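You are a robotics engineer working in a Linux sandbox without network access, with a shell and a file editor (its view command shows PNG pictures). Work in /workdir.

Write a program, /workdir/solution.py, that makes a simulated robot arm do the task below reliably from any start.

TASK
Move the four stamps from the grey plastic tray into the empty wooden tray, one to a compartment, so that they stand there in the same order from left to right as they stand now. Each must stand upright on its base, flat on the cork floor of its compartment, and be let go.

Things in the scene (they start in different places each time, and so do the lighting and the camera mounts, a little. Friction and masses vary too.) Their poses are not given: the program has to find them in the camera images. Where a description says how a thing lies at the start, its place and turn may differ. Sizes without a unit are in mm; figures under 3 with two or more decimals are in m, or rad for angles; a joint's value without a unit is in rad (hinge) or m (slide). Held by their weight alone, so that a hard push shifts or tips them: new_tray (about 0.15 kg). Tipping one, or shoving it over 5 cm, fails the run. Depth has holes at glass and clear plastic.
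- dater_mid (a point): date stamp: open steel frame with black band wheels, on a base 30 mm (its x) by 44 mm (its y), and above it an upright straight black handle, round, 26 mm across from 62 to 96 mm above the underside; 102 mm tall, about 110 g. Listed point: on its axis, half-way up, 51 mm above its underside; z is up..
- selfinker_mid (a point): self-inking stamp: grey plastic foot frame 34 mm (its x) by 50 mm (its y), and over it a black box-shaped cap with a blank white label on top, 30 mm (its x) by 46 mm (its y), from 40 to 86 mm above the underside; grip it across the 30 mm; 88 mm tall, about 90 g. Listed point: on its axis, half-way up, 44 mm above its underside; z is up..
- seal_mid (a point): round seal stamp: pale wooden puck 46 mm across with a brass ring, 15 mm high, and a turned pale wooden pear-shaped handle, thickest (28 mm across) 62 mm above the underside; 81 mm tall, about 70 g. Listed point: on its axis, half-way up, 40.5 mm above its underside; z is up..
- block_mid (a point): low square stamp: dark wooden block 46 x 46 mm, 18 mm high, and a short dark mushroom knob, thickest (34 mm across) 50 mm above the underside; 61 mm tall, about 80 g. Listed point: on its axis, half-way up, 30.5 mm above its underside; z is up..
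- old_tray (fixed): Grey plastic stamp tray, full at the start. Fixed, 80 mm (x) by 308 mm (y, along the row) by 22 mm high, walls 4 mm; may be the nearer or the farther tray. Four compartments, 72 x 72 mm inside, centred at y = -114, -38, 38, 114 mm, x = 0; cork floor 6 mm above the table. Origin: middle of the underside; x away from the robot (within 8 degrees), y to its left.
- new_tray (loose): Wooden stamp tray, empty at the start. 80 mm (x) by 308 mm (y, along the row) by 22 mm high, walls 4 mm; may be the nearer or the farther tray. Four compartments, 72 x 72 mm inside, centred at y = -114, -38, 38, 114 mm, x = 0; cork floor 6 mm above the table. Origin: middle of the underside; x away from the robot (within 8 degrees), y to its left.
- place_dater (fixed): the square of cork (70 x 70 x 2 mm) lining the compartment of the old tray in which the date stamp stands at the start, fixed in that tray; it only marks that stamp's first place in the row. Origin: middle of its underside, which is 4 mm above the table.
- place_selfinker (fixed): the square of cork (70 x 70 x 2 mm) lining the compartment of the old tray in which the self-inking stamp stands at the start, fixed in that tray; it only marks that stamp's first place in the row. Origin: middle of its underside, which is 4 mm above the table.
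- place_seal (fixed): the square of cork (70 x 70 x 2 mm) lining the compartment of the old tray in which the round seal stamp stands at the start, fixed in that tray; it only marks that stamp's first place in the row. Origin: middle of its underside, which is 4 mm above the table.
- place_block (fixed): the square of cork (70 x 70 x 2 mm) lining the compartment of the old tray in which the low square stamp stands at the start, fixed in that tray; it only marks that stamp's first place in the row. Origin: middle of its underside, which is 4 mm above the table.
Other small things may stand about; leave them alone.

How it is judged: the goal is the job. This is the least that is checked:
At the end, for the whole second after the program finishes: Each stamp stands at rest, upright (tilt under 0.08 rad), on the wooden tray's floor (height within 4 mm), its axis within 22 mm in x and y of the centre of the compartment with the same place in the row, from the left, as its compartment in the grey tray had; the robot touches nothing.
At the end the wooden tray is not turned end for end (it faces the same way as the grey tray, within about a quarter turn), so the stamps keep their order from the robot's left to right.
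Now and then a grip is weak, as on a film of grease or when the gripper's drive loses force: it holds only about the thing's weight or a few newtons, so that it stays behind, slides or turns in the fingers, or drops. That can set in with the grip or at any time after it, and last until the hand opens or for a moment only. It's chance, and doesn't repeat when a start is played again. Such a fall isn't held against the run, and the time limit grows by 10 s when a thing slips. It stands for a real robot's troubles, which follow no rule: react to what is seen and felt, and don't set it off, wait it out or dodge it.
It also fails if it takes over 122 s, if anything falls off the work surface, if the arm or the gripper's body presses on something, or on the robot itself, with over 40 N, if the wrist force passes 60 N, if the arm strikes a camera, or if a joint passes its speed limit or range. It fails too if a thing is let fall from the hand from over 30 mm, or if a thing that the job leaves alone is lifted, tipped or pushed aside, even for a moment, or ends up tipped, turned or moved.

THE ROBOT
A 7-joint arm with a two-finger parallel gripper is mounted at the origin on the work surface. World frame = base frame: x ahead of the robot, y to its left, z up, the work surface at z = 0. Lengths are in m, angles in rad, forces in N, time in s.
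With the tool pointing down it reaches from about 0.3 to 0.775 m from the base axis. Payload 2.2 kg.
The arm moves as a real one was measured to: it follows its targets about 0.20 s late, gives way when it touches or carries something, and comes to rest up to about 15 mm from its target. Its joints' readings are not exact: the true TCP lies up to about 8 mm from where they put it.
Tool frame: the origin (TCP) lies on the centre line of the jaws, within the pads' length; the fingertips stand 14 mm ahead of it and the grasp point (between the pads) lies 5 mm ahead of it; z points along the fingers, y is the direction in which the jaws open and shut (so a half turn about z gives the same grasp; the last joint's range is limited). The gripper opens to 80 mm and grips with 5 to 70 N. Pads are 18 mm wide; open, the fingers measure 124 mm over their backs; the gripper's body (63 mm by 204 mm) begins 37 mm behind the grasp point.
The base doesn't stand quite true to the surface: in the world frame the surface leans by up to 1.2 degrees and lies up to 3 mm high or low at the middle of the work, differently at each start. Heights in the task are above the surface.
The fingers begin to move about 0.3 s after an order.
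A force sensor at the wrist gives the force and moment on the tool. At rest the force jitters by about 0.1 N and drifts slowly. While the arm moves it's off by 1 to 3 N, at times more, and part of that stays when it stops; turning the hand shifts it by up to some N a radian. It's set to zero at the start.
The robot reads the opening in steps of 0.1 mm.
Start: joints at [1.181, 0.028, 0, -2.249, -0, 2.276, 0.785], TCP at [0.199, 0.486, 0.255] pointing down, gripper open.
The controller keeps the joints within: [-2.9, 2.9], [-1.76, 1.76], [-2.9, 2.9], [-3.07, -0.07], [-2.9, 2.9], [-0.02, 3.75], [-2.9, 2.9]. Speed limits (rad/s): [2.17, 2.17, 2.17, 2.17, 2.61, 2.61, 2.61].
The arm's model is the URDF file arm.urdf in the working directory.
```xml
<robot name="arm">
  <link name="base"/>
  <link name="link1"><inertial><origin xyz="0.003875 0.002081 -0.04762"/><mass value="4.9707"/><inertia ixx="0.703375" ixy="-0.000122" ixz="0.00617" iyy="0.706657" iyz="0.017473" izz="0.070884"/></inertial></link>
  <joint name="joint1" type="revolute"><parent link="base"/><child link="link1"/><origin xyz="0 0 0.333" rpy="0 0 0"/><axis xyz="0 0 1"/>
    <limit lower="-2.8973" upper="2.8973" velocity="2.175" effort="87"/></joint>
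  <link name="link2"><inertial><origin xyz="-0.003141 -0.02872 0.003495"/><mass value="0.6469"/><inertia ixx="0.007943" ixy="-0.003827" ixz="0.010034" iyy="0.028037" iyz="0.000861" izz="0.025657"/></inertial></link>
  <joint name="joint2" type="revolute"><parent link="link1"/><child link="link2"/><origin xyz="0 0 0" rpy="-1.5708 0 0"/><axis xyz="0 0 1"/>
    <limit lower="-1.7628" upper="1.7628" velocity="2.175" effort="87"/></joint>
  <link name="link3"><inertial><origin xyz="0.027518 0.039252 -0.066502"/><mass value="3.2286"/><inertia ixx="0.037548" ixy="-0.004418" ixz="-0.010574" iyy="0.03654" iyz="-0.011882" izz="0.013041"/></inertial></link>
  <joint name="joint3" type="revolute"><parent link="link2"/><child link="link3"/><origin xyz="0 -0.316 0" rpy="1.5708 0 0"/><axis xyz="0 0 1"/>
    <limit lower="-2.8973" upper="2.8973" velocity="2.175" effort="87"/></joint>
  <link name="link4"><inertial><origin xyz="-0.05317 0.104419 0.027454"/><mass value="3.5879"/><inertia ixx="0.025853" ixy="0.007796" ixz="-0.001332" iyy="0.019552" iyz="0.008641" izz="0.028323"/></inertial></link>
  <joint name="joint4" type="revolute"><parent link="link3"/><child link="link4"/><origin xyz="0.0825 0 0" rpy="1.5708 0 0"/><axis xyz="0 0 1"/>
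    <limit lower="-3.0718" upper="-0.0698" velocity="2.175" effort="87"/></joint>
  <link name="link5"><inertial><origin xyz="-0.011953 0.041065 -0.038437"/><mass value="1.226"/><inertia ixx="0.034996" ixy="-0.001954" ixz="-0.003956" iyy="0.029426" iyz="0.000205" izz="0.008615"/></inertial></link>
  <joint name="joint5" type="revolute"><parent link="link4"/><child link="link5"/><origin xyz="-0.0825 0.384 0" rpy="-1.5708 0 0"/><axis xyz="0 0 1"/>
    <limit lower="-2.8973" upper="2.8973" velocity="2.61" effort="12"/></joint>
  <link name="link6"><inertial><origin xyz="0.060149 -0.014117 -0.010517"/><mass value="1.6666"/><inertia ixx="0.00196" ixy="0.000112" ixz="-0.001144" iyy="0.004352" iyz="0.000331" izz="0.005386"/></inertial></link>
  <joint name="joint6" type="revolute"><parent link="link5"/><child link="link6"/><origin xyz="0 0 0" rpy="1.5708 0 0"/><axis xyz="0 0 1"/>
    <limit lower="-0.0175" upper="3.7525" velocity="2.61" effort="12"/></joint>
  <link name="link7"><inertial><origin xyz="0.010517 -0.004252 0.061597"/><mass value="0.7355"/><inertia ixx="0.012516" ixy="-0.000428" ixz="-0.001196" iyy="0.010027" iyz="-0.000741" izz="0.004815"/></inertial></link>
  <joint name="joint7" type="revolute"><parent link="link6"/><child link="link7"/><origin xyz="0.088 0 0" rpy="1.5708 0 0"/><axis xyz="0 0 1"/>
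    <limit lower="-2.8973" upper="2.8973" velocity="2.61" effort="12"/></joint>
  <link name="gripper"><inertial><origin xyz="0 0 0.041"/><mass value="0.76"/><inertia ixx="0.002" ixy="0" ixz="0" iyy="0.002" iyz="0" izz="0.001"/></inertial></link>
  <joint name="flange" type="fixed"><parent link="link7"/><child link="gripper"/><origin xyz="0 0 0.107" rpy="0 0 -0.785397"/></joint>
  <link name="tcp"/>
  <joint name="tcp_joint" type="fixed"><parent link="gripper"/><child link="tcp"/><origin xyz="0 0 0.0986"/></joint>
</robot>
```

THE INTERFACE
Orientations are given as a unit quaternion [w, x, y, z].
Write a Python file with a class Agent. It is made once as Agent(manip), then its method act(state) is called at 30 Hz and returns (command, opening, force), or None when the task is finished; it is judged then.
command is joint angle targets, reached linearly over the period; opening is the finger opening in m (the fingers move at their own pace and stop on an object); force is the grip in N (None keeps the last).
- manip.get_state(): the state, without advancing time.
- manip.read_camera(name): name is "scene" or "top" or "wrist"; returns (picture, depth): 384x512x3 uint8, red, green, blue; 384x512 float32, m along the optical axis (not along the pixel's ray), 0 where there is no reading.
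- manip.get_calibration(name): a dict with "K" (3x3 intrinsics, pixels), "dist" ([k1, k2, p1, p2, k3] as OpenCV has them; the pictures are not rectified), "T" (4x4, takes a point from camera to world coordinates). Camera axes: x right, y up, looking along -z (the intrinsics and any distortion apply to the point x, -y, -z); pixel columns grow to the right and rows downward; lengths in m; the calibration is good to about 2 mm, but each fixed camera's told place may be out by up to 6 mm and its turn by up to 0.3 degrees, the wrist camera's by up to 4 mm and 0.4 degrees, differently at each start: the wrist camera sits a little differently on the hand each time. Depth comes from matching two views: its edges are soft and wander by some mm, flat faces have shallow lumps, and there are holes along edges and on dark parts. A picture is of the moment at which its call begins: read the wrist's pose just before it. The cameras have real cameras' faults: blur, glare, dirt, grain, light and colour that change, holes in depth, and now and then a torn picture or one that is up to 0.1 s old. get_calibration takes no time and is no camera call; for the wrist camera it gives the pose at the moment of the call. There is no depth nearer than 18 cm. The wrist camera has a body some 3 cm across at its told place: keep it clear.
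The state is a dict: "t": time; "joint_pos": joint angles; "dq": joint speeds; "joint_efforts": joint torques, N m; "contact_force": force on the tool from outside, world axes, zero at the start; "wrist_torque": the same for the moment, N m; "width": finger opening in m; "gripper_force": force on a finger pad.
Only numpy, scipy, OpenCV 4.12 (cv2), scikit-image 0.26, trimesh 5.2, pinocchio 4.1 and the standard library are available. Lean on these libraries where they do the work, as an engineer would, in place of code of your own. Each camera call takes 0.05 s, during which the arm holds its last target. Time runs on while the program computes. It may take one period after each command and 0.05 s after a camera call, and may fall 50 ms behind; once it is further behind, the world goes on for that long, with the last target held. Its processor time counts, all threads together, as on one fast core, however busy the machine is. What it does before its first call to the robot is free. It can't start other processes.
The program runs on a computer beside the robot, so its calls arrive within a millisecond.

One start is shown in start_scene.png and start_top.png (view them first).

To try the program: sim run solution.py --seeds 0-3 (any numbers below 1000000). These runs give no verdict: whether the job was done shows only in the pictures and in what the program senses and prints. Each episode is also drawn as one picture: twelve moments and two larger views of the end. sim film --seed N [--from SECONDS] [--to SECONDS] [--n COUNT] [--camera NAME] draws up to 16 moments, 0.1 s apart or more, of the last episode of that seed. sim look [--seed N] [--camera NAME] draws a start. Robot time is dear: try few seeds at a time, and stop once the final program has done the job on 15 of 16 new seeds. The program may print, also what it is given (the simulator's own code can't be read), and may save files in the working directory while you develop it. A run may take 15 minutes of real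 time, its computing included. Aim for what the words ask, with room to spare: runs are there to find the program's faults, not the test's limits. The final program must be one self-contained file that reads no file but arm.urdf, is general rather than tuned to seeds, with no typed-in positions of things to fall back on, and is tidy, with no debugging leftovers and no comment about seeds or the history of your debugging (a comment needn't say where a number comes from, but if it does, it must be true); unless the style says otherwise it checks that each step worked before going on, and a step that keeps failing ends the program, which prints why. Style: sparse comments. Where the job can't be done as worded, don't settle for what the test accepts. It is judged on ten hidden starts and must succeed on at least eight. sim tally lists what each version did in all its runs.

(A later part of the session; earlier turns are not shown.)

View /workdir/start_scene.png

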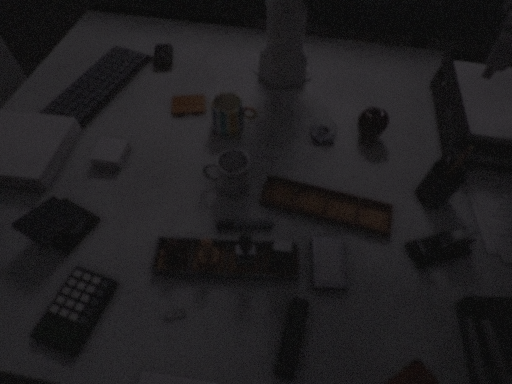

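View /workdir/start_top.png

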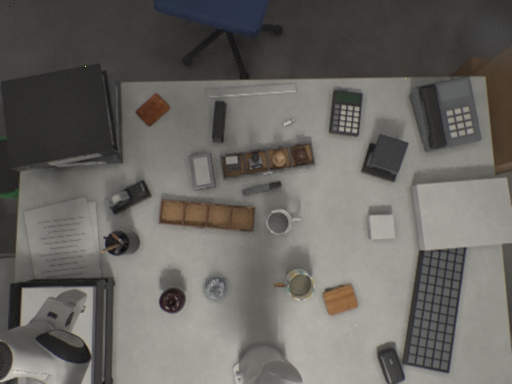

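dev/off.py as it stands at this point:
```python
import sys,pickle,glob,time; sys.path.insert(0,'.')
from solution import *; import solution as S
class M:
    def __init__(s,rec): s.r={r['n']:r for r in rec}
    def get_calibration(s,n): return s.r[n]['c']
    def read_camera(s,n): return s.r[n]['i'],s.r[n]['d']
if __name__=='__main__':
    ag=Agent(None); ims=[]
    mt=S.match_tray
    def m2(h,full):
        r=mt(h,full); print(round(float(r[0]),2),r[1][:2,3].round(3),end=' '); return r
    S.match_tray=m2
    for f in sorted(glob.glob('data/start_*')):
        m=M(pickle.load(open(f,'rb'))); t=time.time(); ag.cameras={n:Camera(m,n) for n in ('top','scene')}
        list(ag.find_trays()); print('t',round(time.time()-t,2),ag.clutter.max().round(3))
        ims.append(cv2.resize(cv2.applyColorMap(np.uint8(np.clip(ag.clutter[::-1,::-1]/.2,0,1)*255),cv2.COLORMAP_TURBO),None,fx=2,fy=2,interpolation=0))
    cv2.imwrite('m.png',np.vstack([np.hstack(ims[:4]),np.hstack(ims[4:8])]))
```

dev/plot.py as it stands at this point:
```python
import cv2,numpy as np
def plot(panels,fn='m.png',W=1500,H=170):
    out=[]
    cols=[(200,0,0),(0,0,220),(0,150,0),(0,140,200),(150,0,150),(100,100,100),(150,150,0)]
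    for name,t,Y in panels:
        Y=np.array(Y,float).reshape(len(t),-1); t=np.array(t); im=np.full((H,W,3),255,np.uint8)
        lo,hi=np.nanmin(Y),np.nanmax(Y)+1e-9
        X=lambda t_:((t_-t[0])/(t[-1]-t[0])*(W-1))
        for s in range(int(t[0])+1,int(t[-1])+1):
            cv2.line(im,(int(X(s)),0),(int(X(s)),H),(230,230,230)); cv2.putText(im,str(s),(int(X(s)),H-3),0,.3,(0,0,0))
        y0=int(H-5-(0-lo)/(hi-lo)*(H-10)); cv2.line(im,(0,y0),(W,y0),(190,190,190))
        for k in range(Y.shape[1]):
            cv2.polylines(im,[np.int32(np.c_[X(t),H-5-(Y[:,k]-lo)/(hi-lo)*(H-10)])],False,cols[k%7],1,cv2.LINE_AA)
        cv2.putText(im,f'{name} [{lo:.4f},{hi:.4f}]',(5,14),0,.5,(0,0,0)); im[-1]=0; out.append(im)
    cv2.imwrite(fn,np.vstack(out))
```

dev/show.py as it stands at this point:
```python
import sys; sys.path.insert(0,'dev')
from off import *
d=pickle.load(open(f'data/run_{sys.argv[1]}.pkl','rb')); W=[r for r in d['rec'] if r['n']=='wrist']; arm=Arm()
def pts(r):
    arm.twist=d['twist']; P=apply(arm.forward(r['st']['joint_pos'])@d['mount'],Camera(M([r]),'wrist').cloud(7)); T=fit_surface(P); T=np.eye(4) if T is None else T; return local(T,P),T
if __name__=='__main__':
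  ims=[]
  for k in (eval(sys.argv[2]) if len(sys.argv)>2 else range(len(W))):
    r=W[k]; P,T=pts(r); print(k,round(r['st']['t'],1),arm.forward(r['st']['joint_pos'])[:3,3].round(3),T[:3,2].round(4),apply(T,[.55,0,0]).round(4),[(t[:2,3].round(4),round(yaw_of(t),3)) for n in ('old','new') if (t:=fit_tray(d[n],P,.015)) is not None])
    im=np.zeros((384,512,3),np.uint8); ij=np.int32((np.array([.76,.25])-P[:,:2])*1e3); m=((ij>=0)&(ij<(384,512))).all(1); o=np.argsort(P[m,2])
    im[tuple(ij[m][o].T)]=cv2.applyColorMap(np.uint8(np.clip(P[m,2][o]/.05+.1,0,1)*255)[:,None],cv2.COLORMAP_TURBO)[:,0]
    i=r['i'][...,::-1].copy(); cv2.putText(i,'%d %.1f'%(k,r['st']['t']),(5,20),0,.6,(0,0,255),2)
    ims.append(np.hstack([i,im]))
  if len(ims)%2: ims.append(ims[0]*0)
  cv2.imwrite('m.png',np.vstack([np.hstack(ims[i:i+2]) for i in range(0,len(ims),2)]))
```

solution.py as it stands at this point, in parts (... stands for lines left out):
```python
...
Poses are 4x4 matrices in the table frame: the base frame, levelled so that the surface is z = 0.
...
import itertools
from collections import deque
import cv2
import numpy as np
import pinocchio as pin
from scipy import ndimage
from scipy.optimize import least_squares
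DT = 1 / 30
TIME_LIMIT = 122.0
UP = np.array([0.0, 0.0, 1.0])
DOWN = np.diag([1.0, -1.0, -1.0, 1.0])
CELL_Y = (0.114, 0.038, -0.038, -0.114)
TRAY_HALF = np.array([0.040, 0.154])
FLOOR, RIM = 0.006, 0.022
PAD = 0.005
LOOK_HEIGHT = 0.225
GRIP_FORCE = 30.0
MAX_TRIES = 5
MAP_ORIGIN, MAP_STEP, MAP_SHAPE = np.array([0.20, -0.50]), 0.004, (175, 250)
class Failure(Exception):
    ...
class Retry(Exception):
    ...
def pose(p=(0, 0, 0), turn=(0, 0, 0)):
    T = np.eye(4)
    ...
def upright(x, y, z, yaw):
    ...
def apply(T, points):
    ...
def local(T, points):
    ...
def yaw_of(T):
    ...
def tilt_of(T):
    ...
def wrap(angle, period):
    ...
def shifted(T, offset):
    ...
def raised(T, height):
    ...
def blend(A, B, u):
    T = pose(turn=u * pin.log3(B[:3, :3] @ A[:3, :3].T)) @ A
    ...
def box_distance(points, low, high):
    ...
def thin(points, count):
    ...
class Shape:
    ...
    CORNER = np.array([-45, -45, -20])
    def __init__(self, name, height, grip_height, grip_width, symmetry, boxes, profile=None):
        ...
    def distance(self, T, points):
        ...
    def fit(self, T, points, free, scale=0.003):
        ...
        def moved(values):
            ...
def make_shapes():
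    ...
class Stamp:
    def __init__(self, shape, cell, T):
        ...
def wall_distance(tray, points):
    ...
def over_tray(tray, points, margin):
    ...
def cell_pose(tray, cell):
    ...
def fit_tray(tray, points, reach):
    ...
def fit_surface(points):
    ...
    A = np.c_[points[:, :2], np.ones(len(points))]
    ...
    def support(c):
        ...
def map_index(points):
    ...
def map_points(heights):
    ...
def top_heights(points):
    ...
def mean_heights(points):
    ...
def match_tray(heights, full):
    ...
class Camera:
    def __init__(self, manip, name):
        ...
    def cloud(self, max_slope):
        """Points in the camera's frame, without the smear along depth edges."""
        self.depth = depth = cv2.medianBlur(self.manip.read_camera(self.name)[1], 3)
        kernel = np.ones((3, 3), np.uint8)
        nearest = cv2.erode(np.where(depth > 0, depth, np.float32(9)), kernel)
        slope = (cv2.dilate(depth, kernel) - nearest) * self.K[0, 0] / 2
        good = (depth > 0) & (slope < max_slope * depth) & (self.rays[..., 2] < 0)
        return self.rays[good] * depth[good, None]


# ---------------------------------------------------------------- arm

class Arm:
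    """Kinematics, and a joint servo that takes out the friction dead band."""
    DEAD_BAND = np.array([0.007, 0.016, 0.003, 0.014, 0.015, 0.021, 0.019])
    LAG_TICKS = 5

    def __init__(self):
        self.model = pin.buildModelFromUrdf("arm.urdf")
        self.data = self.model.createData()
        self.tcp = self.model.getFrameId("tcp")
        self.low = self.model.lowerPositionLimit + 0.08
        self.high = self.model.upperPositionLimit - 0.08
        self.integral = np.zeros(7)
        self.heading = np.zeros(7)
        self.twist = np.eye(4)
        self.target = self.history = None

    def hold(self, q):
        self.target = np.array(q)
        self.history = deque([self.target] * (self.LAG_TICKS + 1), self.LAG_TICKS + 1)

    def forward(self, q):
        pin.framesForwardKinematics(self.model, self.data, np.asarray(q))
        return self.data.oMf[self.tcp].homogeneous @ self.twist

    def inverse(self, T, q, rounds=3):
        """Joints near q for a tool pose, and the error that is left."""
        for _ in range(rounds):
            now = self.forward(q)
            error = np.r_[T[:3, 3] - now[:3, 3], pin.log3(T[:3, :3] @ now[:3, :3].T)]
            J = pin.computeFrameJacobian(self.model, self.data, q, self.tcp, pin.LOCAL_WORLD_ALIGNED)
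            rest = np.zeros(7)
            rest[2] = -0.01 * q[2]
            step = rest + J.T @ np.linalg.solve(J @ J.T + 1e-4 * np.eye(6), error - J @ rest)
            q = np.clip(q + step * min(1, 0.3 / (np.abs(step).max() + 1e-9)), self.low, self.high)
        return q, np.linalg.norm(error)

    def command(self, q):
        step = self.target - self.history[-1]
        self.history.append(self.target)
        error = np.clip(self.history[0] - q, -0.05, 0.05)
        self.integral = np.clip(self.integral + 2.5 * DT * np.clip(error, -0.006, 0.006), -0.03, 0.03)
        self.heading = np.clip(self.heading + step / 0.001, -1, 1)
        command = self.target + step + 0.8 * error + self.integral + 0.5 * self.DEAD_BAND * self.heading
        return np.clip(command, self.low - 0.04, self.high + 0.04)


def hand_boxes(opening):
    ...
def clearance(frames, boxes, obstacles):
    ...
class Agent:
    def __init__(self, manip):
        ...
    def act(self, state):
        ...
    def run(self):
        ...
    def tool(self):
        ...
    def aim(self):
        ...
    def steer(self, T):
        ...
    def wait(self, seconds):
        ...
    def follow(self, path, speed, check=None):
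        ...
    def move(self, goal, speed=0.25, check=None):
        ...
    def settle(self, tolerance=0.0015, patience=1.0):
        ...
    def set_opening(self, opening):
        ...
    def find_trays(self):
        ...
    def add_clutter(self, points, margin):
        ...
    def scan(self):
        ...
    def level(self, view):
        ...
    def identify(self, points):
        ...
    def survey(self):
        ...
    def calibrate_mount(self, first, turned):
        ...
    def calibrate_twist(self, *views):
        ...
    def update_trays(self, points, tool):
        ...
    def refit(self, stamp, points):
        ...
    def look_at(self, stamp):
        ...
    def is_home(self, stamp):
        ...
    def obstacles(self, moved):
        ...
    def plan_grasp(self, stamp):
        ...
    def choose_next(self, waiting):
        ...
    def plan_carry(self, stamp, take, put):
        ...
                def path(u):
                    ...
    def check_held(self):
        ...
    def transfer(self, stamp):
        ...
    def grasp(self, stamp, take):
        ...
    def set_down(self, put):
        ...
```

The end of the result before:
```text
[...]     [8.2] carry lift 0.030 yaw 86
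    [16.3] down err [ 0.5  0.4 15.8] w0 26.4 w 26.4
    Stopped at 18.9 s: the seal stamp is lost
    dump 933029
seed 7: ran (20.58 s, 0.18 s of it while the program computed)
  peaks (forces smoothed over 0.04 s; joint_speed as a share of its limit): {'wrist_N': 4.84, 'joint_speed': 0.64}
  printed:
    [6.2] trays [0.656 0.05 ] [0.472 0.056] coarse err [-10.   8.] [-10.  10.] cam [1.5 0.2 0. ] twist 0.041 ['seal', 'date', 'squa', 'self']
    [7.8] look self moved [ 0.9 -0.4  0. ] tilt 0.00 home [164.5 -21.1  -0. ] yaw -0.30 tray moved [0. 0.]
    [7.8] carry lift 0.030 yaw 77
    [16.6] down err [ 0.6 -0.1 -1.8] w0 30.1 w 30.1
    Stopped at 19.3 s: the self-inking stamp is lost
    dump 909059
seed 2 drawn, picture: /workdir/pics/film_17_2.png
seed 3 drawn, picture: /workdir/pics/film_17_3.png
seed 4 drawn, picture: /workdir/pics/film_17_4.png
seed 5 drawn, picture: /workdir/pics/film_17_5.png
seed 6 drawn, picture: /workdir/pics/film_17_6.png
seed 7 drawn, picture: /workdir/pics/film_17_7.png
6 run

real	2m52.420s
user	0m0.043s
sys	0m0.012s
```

```bash
cd /workdir; cat > dev/g.py <<'E'
import sys; sys.path.insert(0,'dev')
from off import *
rows=[]
for k in sys.argv[1:]:
    d=pickle.load(open(f'data/run_{k}.pkl','rb')); H=[r for r in d['rec'] if r['n']=='held'][-3:]; W=[r for r in d['rec'] if r['n']=='wrist']
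    rows.append(np.hstack([r['i'][...,::-1] for r in H+W[-1:]]))
cv2.imwrite('m.png',np.vstack(rows))
E
python dev/g.py 938046 927818 933029 909059
```

View /workdir/m.png

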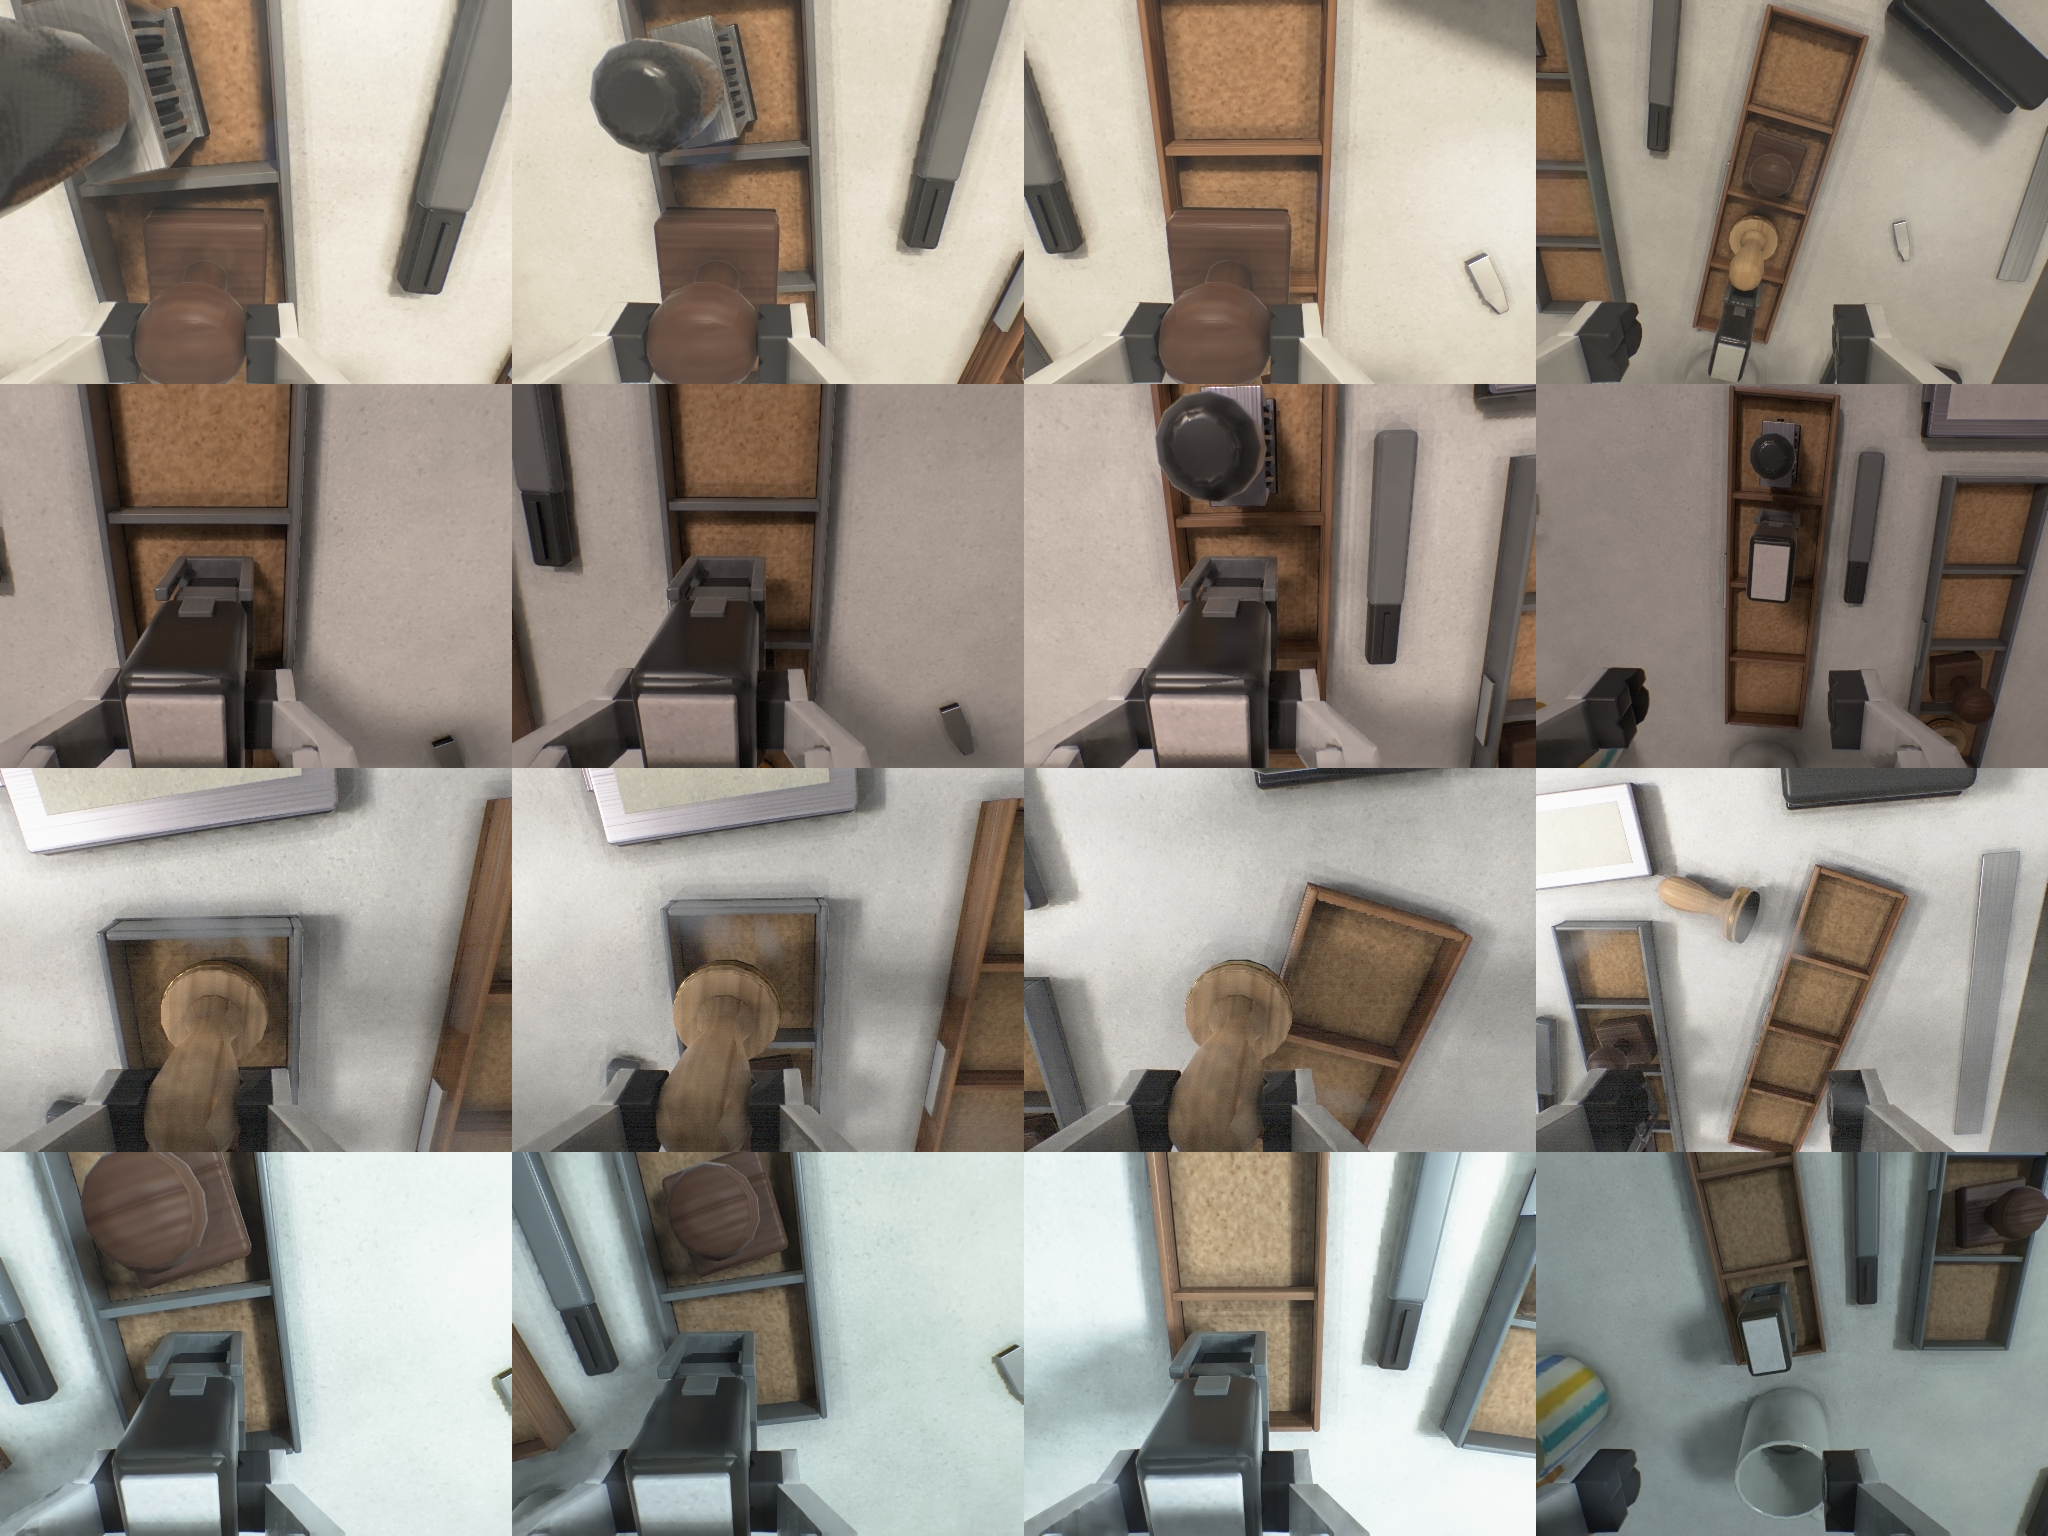

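```bash
cd /workdir; cat > dev/tr.py <<'E'
import sys; sys.path.insert(0,'dev')
from off import *; from plot import plot
d=pickle.load(open(f'data/run_{sys.argv[1]}.pkl','rb')); a,b=map(float,sys.argv[2:4]); L=[l for l in d['log'] if a<=l[0]['t']<=b]; arm=Arm()
t=[l[0]['t'] for l in L]; X=np.array([arm.forward(l[0]['joint_pos'])[:3,3] for l in L]); R=np.array([arm.forward(l[1])[:3,3] for l in L])
plot([('xy',t,X[:,:2]-X[0,:2]),('z',t,np.c_[X[:,2],R[:,2]]),('err',t,X-R),('qerr',t,[l[0]['joint_pos']-l[1] for l in L]),('F',t,[l[0]['contact_force']-L[0][0]['contact_force'] for l in L]),('w',t,[l[0]['width'] for l in L]),('gf',t,[l[0]['gripper_force'] for l in L])],'n.png')
E
python dev/tr.py 933029 0 20; python dev/show.py 933029 0,1,2,3; sim film --seed 6 --from 11 --to 18 --n 12
```

View /workdir/n.png

View /workdir/m.png

```text
0 2.8 [0.705 0.014 0.307] [0.0045 0.0128 0.9999] [ 0.55   -0.      0.0068] [(array([ 0.5581, -0.0362]), np.float64(-0.052)), (array([ 0.7123, -0.0009]), np.float64(-0.066))]
1 4.4 [ 0.553 -0.021  0.283] [0.005  0.0078 1.    ] [ 0.55   -0.      0.0068] [(array([ 0.5579, -0.0358]), np.float64(-0.05)), (array([7.115e-01, 2.000e-04]), np.float64(-0.062))]
2 6.7 [ 0.555 -0.022  0.281] [0.0045 0.0112 0.9999] [ 0.55   -0.      0.0067] [(array([ 0.5578, -0.036 ]), np.float64(-0.047)), (array([7.112e-01, 5.000e-04]), np.float64(-0.062))]
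3 8.1 [0.567 0.078 0.229] [0.0023 0.0092 1.    ] [ 0.55   -0.      0.0078] [(array([ 0.5576, -0.0343]), np.float64(-0.051)), (array([0.7105, 0.0026]), np.float64(-0.064))]
picture: /workdir/pics/part_0_6.png
```

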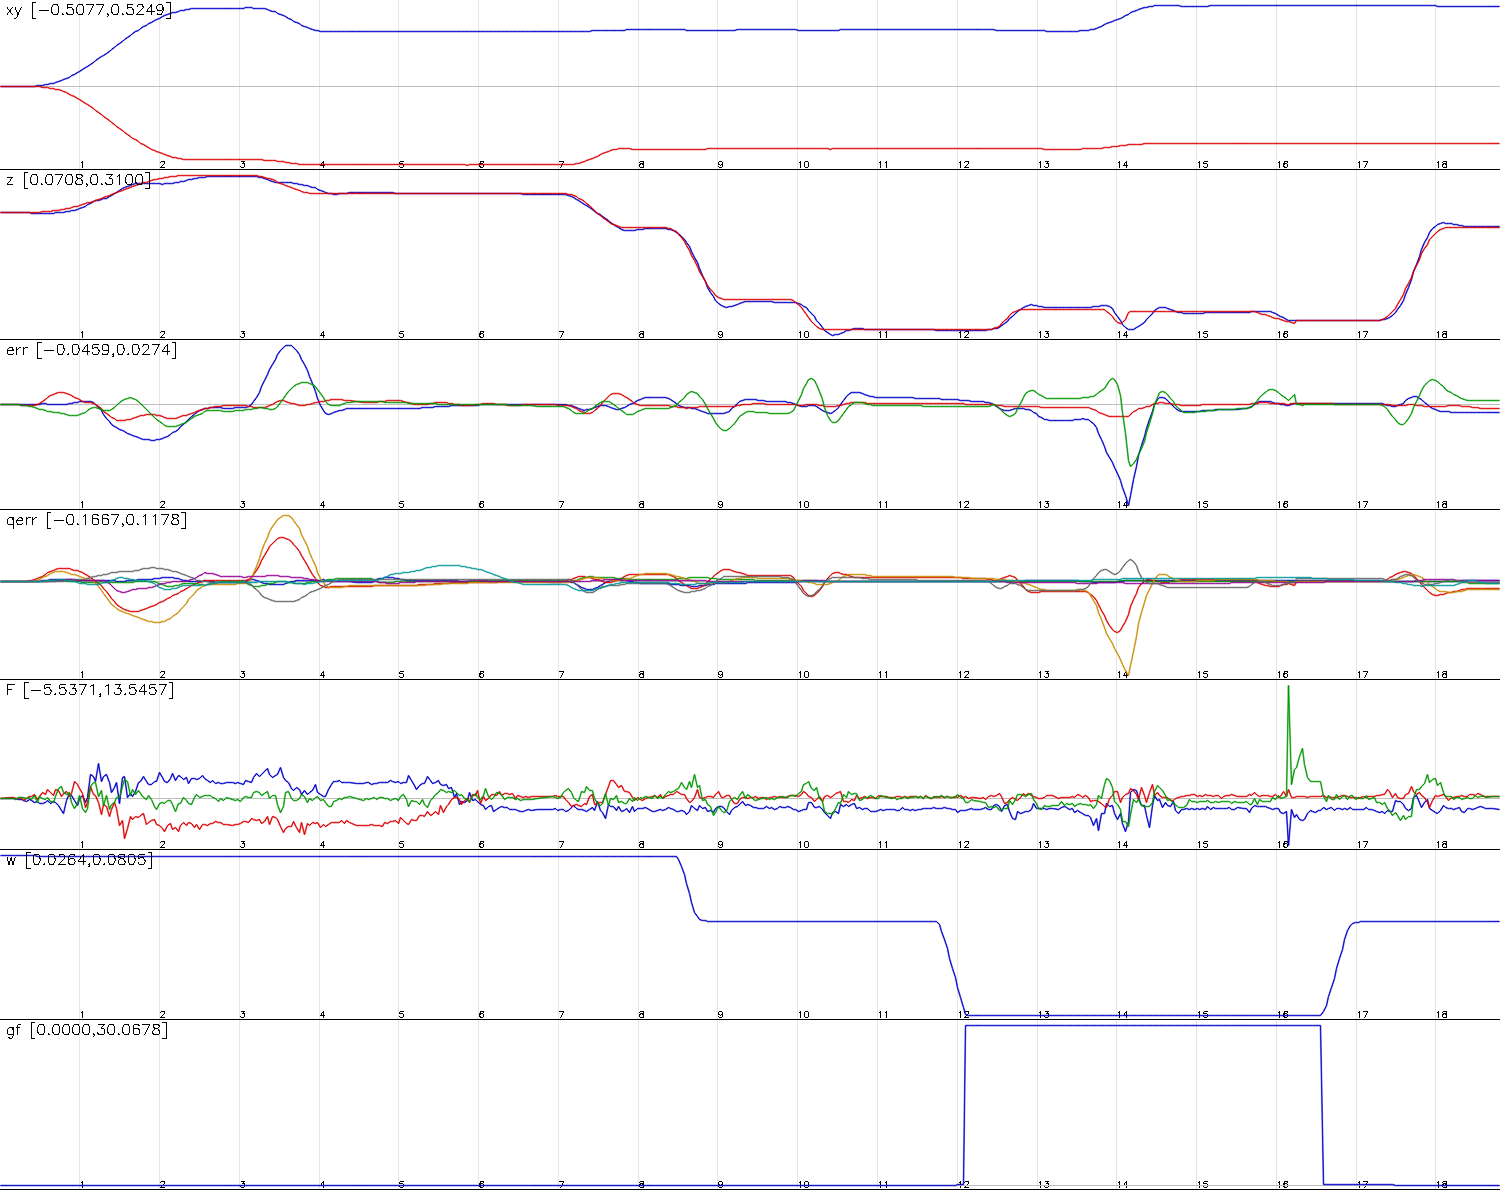

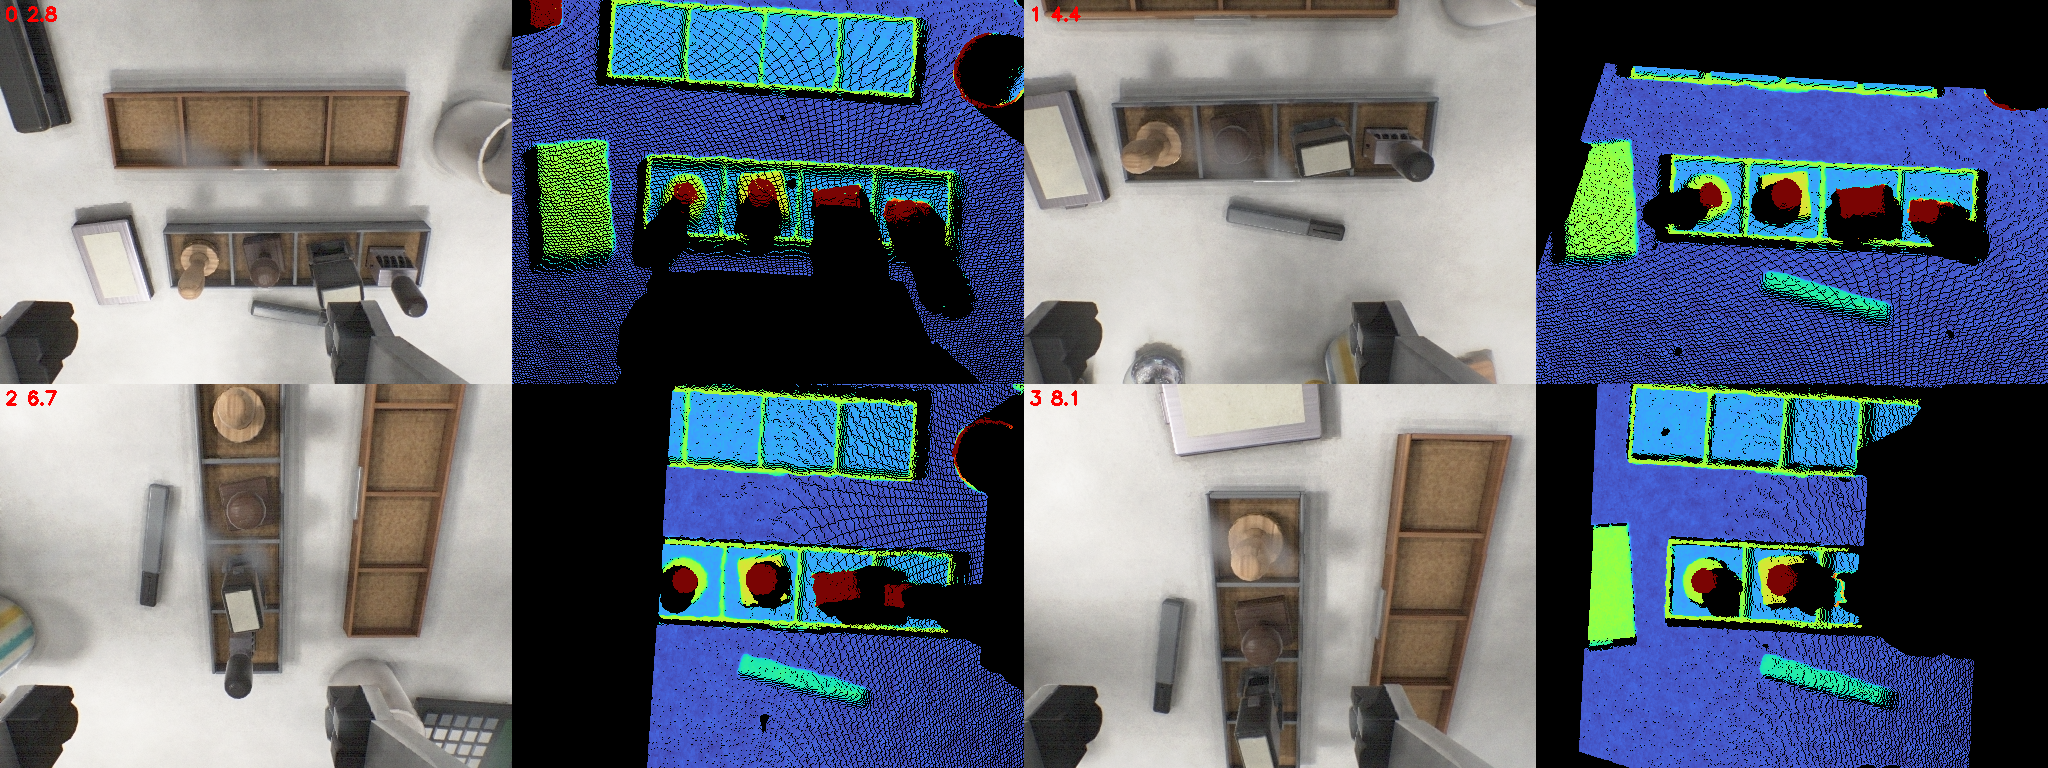

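```bash
cd /workdir; cat > dev/h.py <<'E'
import pickle,glob,numpy as np
from scipy.ndimage import gaussian_filter1d as g
np.set_printoptions(suppress=True,linewidth=150)
X={j:[] for j in range(7)}
for f in glob.glob('data/run_*'):
    L=pickle.load(open(f,'rb'))['log']; t=np.array([l[0]['t'] for l in L]); Q=np.array([l[0]['joint_pos'] for l in L]); C=np.array([l[2][0] for l in L]); V=np.array([l[0]['dq'] for l in L])
    A=np.gradient(g(V,1,axis=0),t,axis=0); C=g(C,1,axis=0);Q=g(Q,1,axis=0);V=g(V,1,axis=0)
    ok=np.abs(t[5:]-t[:-5]-5/30)<.01
    for j in range(7):
        m=ok&(abs(V[5:,j])>.03)&(t[5:]>2.5)
        X[j].append(np.c_[C[:-5,j]-Q[5:,j],V[5:,j],A[5:,j],np.sign(V[5:,j]),np.ones(len(m)),V[5:][:,[1,3,5]],A[5:][:,[1,3,5]]][m])
for j in range(7):
    D=np.vstack(X[j]); x,r,*_=np.linalg.lstsq(D[:,1:5],D[:,0],rcond=None); print(j+1,len(D),x.round(4),np.sqrt(r/len(D)).round(4))
    if j in (1,3,5): x,r,*_=np.linalg.lstsq(D[:,3:],D[:,0],rcond=None); print('   ',x.round(4),np.sqrt(r/len(D)).round(4))
E
python dev/h.py
```

```text
1 2097 [ 0.0305  0.004   0.013  -0.0012] [0.0065]
2 3826 [ 0.1331  0.0038  0.0075 -0.0061] [0.0118]
    [ 0.0111 -0.0062  0.1039  0.0261 -0.0052  0.006  -0.0031 -0.0007] [0.0074]
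3 1929 [0.0321 0.0011 0.0108 0.0035] [0.0076]
4 2832 [ 0.1359 -0.001   0.0073  0.0024] [0.0138]
    [ 0.0124  0.0017  0.0542  0.0929 -0.0034 -0.0009  0.0015  0.004 ] [0.0076]
5 1165 [ 0.0674 -0.0019  0.0198  0.001 ] [0.0038]
6 3589 [ 0.0713 -0.0003  0.0175 -0.0068] [0.01]
    [ 0.0165 -0.0066  0.0328 -0.0541  0.0238  0.0053 -0.0024 -0.0032] [0.0047]
7 2435 [ 0.0603 -0.0035  0.0193  0.0026] [0.0077]
```

```bash
cd /workdir; python dev/tr.py 925680 35 46; python - <<'E'
import pickle,cv2,numpy as np
d=pickle.load(open('data/run_925680.pkl','rb')); H=[r for r in d['rec'] if r['n']=='held']
cv2.imwrite('m.png',np.vstack([np.hstack([r['i'][...,::-1] for r in H[k:k+3]]) for k in (0,6)]))
E
```

View /workdir/n.png

View /workdir/m.png

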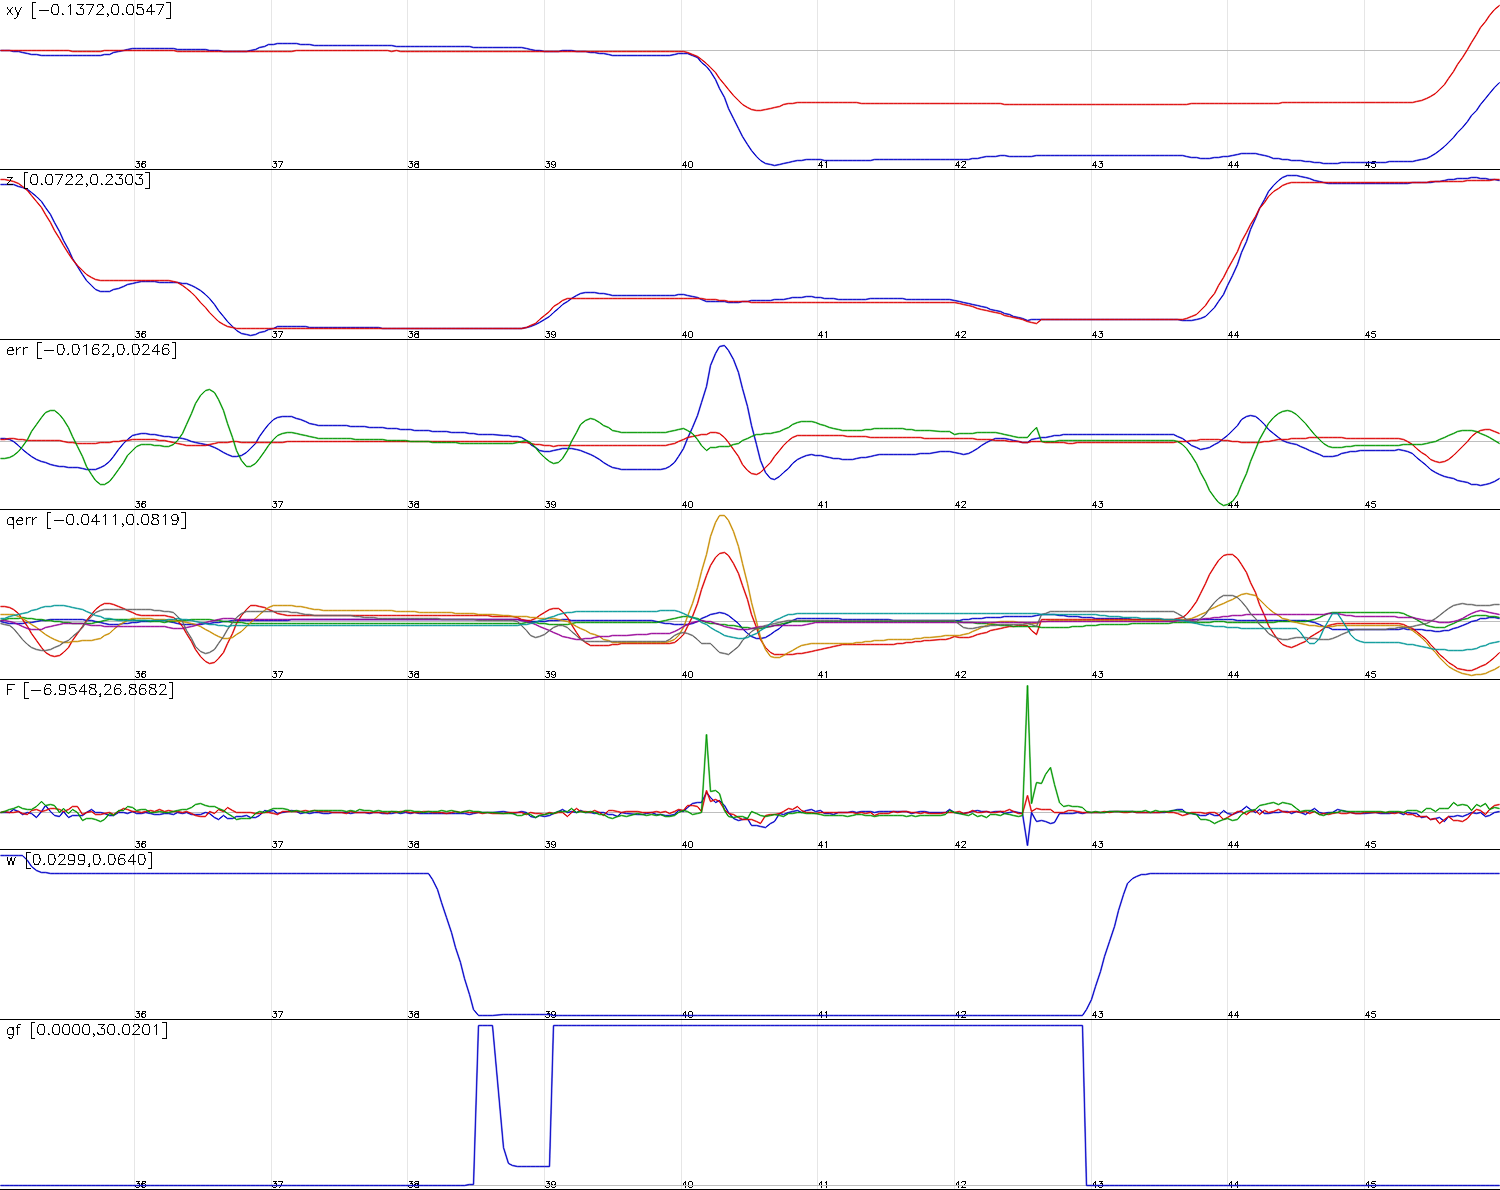

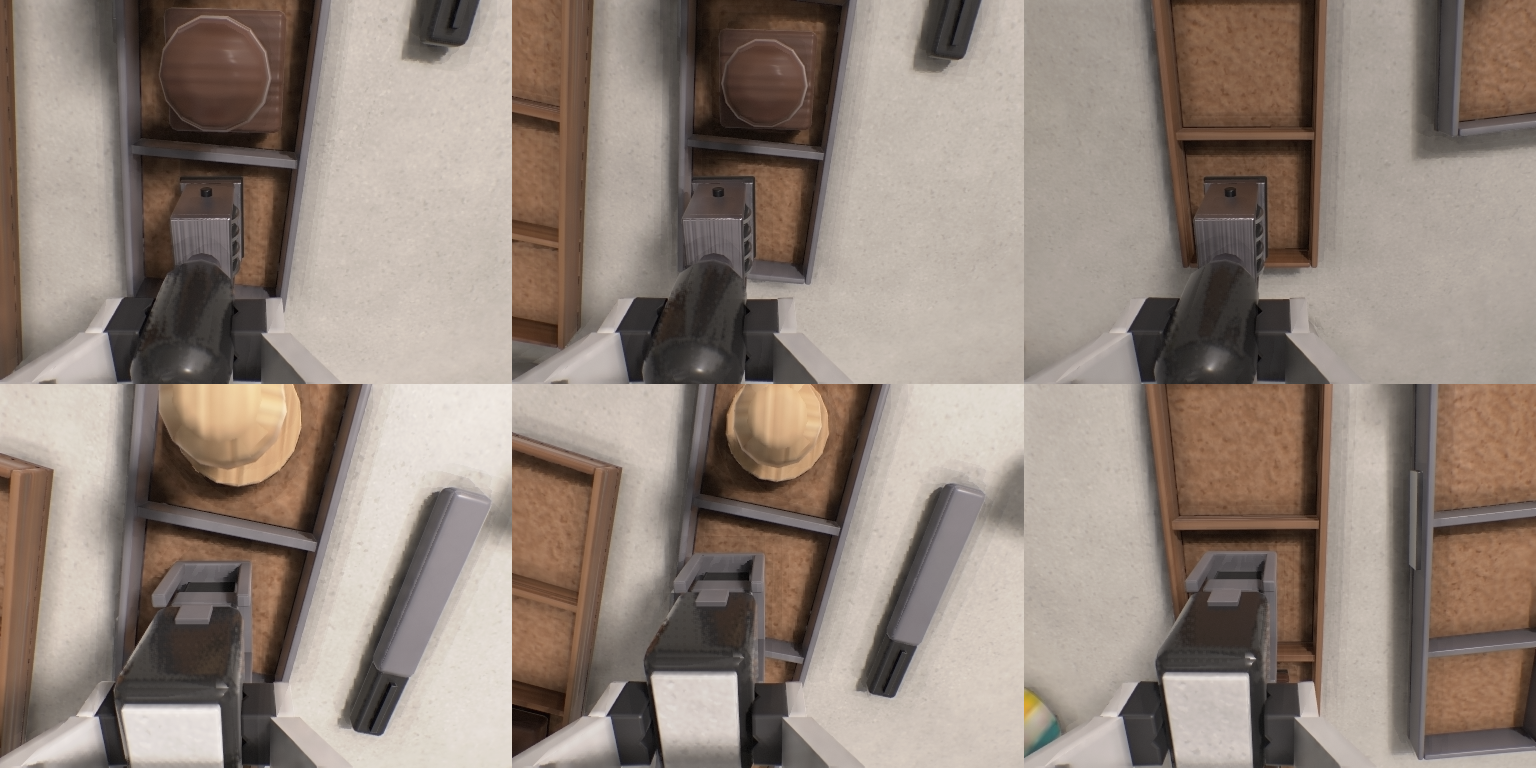

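```bash
cd /workdir; python - <<'E'
s=open('solution.py').read()
def rep(a,b):
    global s
    assert s.count(a)==1,a
    s=s.replace(a,b)
rep('''        return self.rays[good] * depth[good, None]

''','''        return self.rays[good] * depth[good, None]

    def picture(self):
        """A rectified, slightly smoothed picture of log brightness."""
        grey = cv2.cvtColor(self.manip.read_camera(self.name)[0], cv2.COLOR_RGB2GRAY).astype(np.float32)
        return np.log(cv2.GaussianBlur(cv2.undistort(grey, self.K, self.dist), (0, 0), 1.5) + 15)

    def sample(self, image, points):
        """The image's values where points in the camera's frame appear, NaN outside it."""
        column = self.K[0, 2] - self.K[0, 0] * points[..., 0] / points[..., 2]
        row = self.K[1, 2] + self.K[1, 1] * points[..., 1] / points[..., 2]
        return ndimage.map_coordinates(image, [row, column], order=0, cval=np.nan)


class Grip:
    """A stamp in the fingers. Its slide and turn are found by comparing wrist pictures with the first one."""

    def __init__(self, shape, held, camera, mount):
        self.camera, self.mount = camera, mount
        self.first = self.held = held
        points = apply(held, shape.skin)
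        rays = mount[:3, 3] - points
        rays /= np.linalg.norm(rays, axis=1, keepdims=True)
        seen = np.all([shape.distance(held, points + step * rays) > 0.001 for step in (0.005, 0.012, 0.025, 0.05)], 0)
        values = camera.sample(camera.picture(), local(mount, points))
        seen &= np.isfinite(values)
        self.points, self.values = points[seen], values[seen]

    def match(self, picture, slides, turns):
        axis = self.first[:3, 2]
        moves = np.array([pose(UP * PAD, (0, turn, 0)) @ pose(-UP * PAD - slide * axis)
                          for slide in slides for turn in turns])
        to_camera = np.linalg.inv(self.mount) @ moves
        values = self.camera.sample(picture, self.points @ to_camera[:, :3, :3].transpose(0, 2, 1)
                                    + to_camera[:, None, :3, 3])
        inside = np.isfinite(values)
        a, b = (np.where(inside, v - np.sum(np.where(inside, v, 0), 1, keepdims=True)
                         / np.maximum(inside.sum(1, keepdims=True), 1), 0) for v in (values, self.values))
        scores = (a * b).sum(1) / np.sqrt((a * a).sum(1) * (b * b).sum(1) + 1e-9) * (inside.mean(1) > 0.6)
        return scores.max(), moves[scores.argmax()]

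    def update(self):
        """Look again; returns whether the stamp has shifted since it was gripped."""
        picture = self.camera.picture()
        still, _ = self.match(picture, [0], [0])
        best, move = self.match(picture, np.arange(-0.004, 0.031, 0.002), np.arange(-0.6, 0.61, 0.04))
        self.debug = still, best, move
        moved = best > max(still + 0.06, 0.6)
        self.held = move @ self.first if moved else self.first
        return moved

''')
open('solution.py','w').write(s)
E
cat > dev/i.py <<'E'
import sys; sys.path.insert(0,'dev')
from off import *
sh={s.name:s for s in make_shapes()}; ims=[]
for f in sorted(glob.glob('data/run_*')):
    d=pickle.load(open(f,'rb'))
    for r in d['rec']:
        if r['n']!='held': continue
        m=M([dict(r,n='wrist')])
        if r['k']==0:
            cam=Camera(m,'wrist'); s=sh[r['name']]; held=r['rel'].copy(); held[1,3]-=apply(held,UP*s.grip_height)[1]
            g=Grip(s,held,cam,d['mount']); print('\n',f[9:15],s.name[:4],len(g.points),(apply(r['rel'],UP*s.grip_height)*1e3).round(1),end=' ')
            im=r['i'][...,::-1].copy(); P=local(d['mount'],g.points)
            for p in P: cv2.circle(im,(int(cam.K[0,2]-cam.K[0,0]*p[0]/p[2]),int(cam.K[1,2]+cam.K[1,1]*p[1]/p[2])),1,(0,255,0),-1)
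            ims.append(im[130:,70:320])
        else:
            cam.manip=m; t=time.time(); mv=g.update(); a,b,T=g.debug; print('| %d %.2f %.2f d%.0f th%.2f'%(mv,a,b,T[2,3]*1e3,T[0,2]),end=' ')
print(time.time()-t)
cv2.imwrite('m.png',np.vstack([np.hstack(ims[:7]),np.hstack(ims[7:14])]))
E
OMP_NUM_THREADS=1 python dev/i.py
```

View /workdir/m.png

```text

 909059 self 375 [-0.1 -1.1  4.8] | 0 0.96 0.96 d0 th0.00 | 0 0.85 0.85 d2 th0.04 
 925680 date 407 [ 0.5 -2.1  4.9] | 0 0.93 0.93 d0 th0.00 | 0 0.93 0.93 d0 th0.00 
 925680 squa 585 [ 0.4 -0.5  4.2] | 0 0.83 0.83 d0 th0.00 | 0 0.77 0.77 d0 th0.00 
 925680 self 377 [ 0.4 -1.6  4.4] | 1 0.42 0.91 d12 th0.00 | 1 0.40 0.88 d12 th0.00 
 925680 seal 526 [-0.4 -0.7  3.7] | 0 0.96 0.96 d0 th0.00 | 0 0.98 0.98 d0 th0.00 
 927818 date 404 [-1.2 -2.8  5.6] | 0 0.88 0.88 d0 th0.00 | 0 0.91 0.91 d0 th0.00 
 927818 self 379 [ 0.  -0.7  4.6] | 0 0.96 0.96 d0 th0.00 | 0 0.97 0.97 d0 th0.00 
 933029 seal 527 [-0.4 -1.6  4.2] | 0 0.90 0.92 d2 th0.00 | 0 0.84 0.85 d2 th0.00 
 938046 self 372 [ 0.8 -1.4  4.5] | 0 0.90 0.90 d0 th0.00 | 0 0.89 0.89 d0 th0.00 
 938046 seal 547 [-0.2  0.2  2.7] | 0 0.95 0.95 d0 th0.00 | 0 0.88 0.91 d0 th0.04 
 938046 squa 570 [-0.1  0.7  2.6] | 0 0.67 0.67 d0 th0.00 | 0 0.55 0.56 d2 th0.00 
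 945624 squa 584 [ 0.2 -0.7  4.2] | 0 0.94 0.94 d0 th0.00 | 0 0.72 0.72 d0 th0.00 
 945624 seal 538 [ 0.2 -1.1  3.6] | 1 0.74 0.82 d2 th0.04 | 0 0.70 0.75 d2 th0.00 
 945624 self 375 [-0.1 -1.5  4.3] | 0 0.94 0.94 d0 th0.00 | 0 0.95 0.95 d0 th0.00 
 945624 date 405 [-0.2 -1.8  4.8] | 0 0.85 0.85 d0 th0.00 | 0 0.85 0.85 d0 th0.00 0.03459620475769043
```

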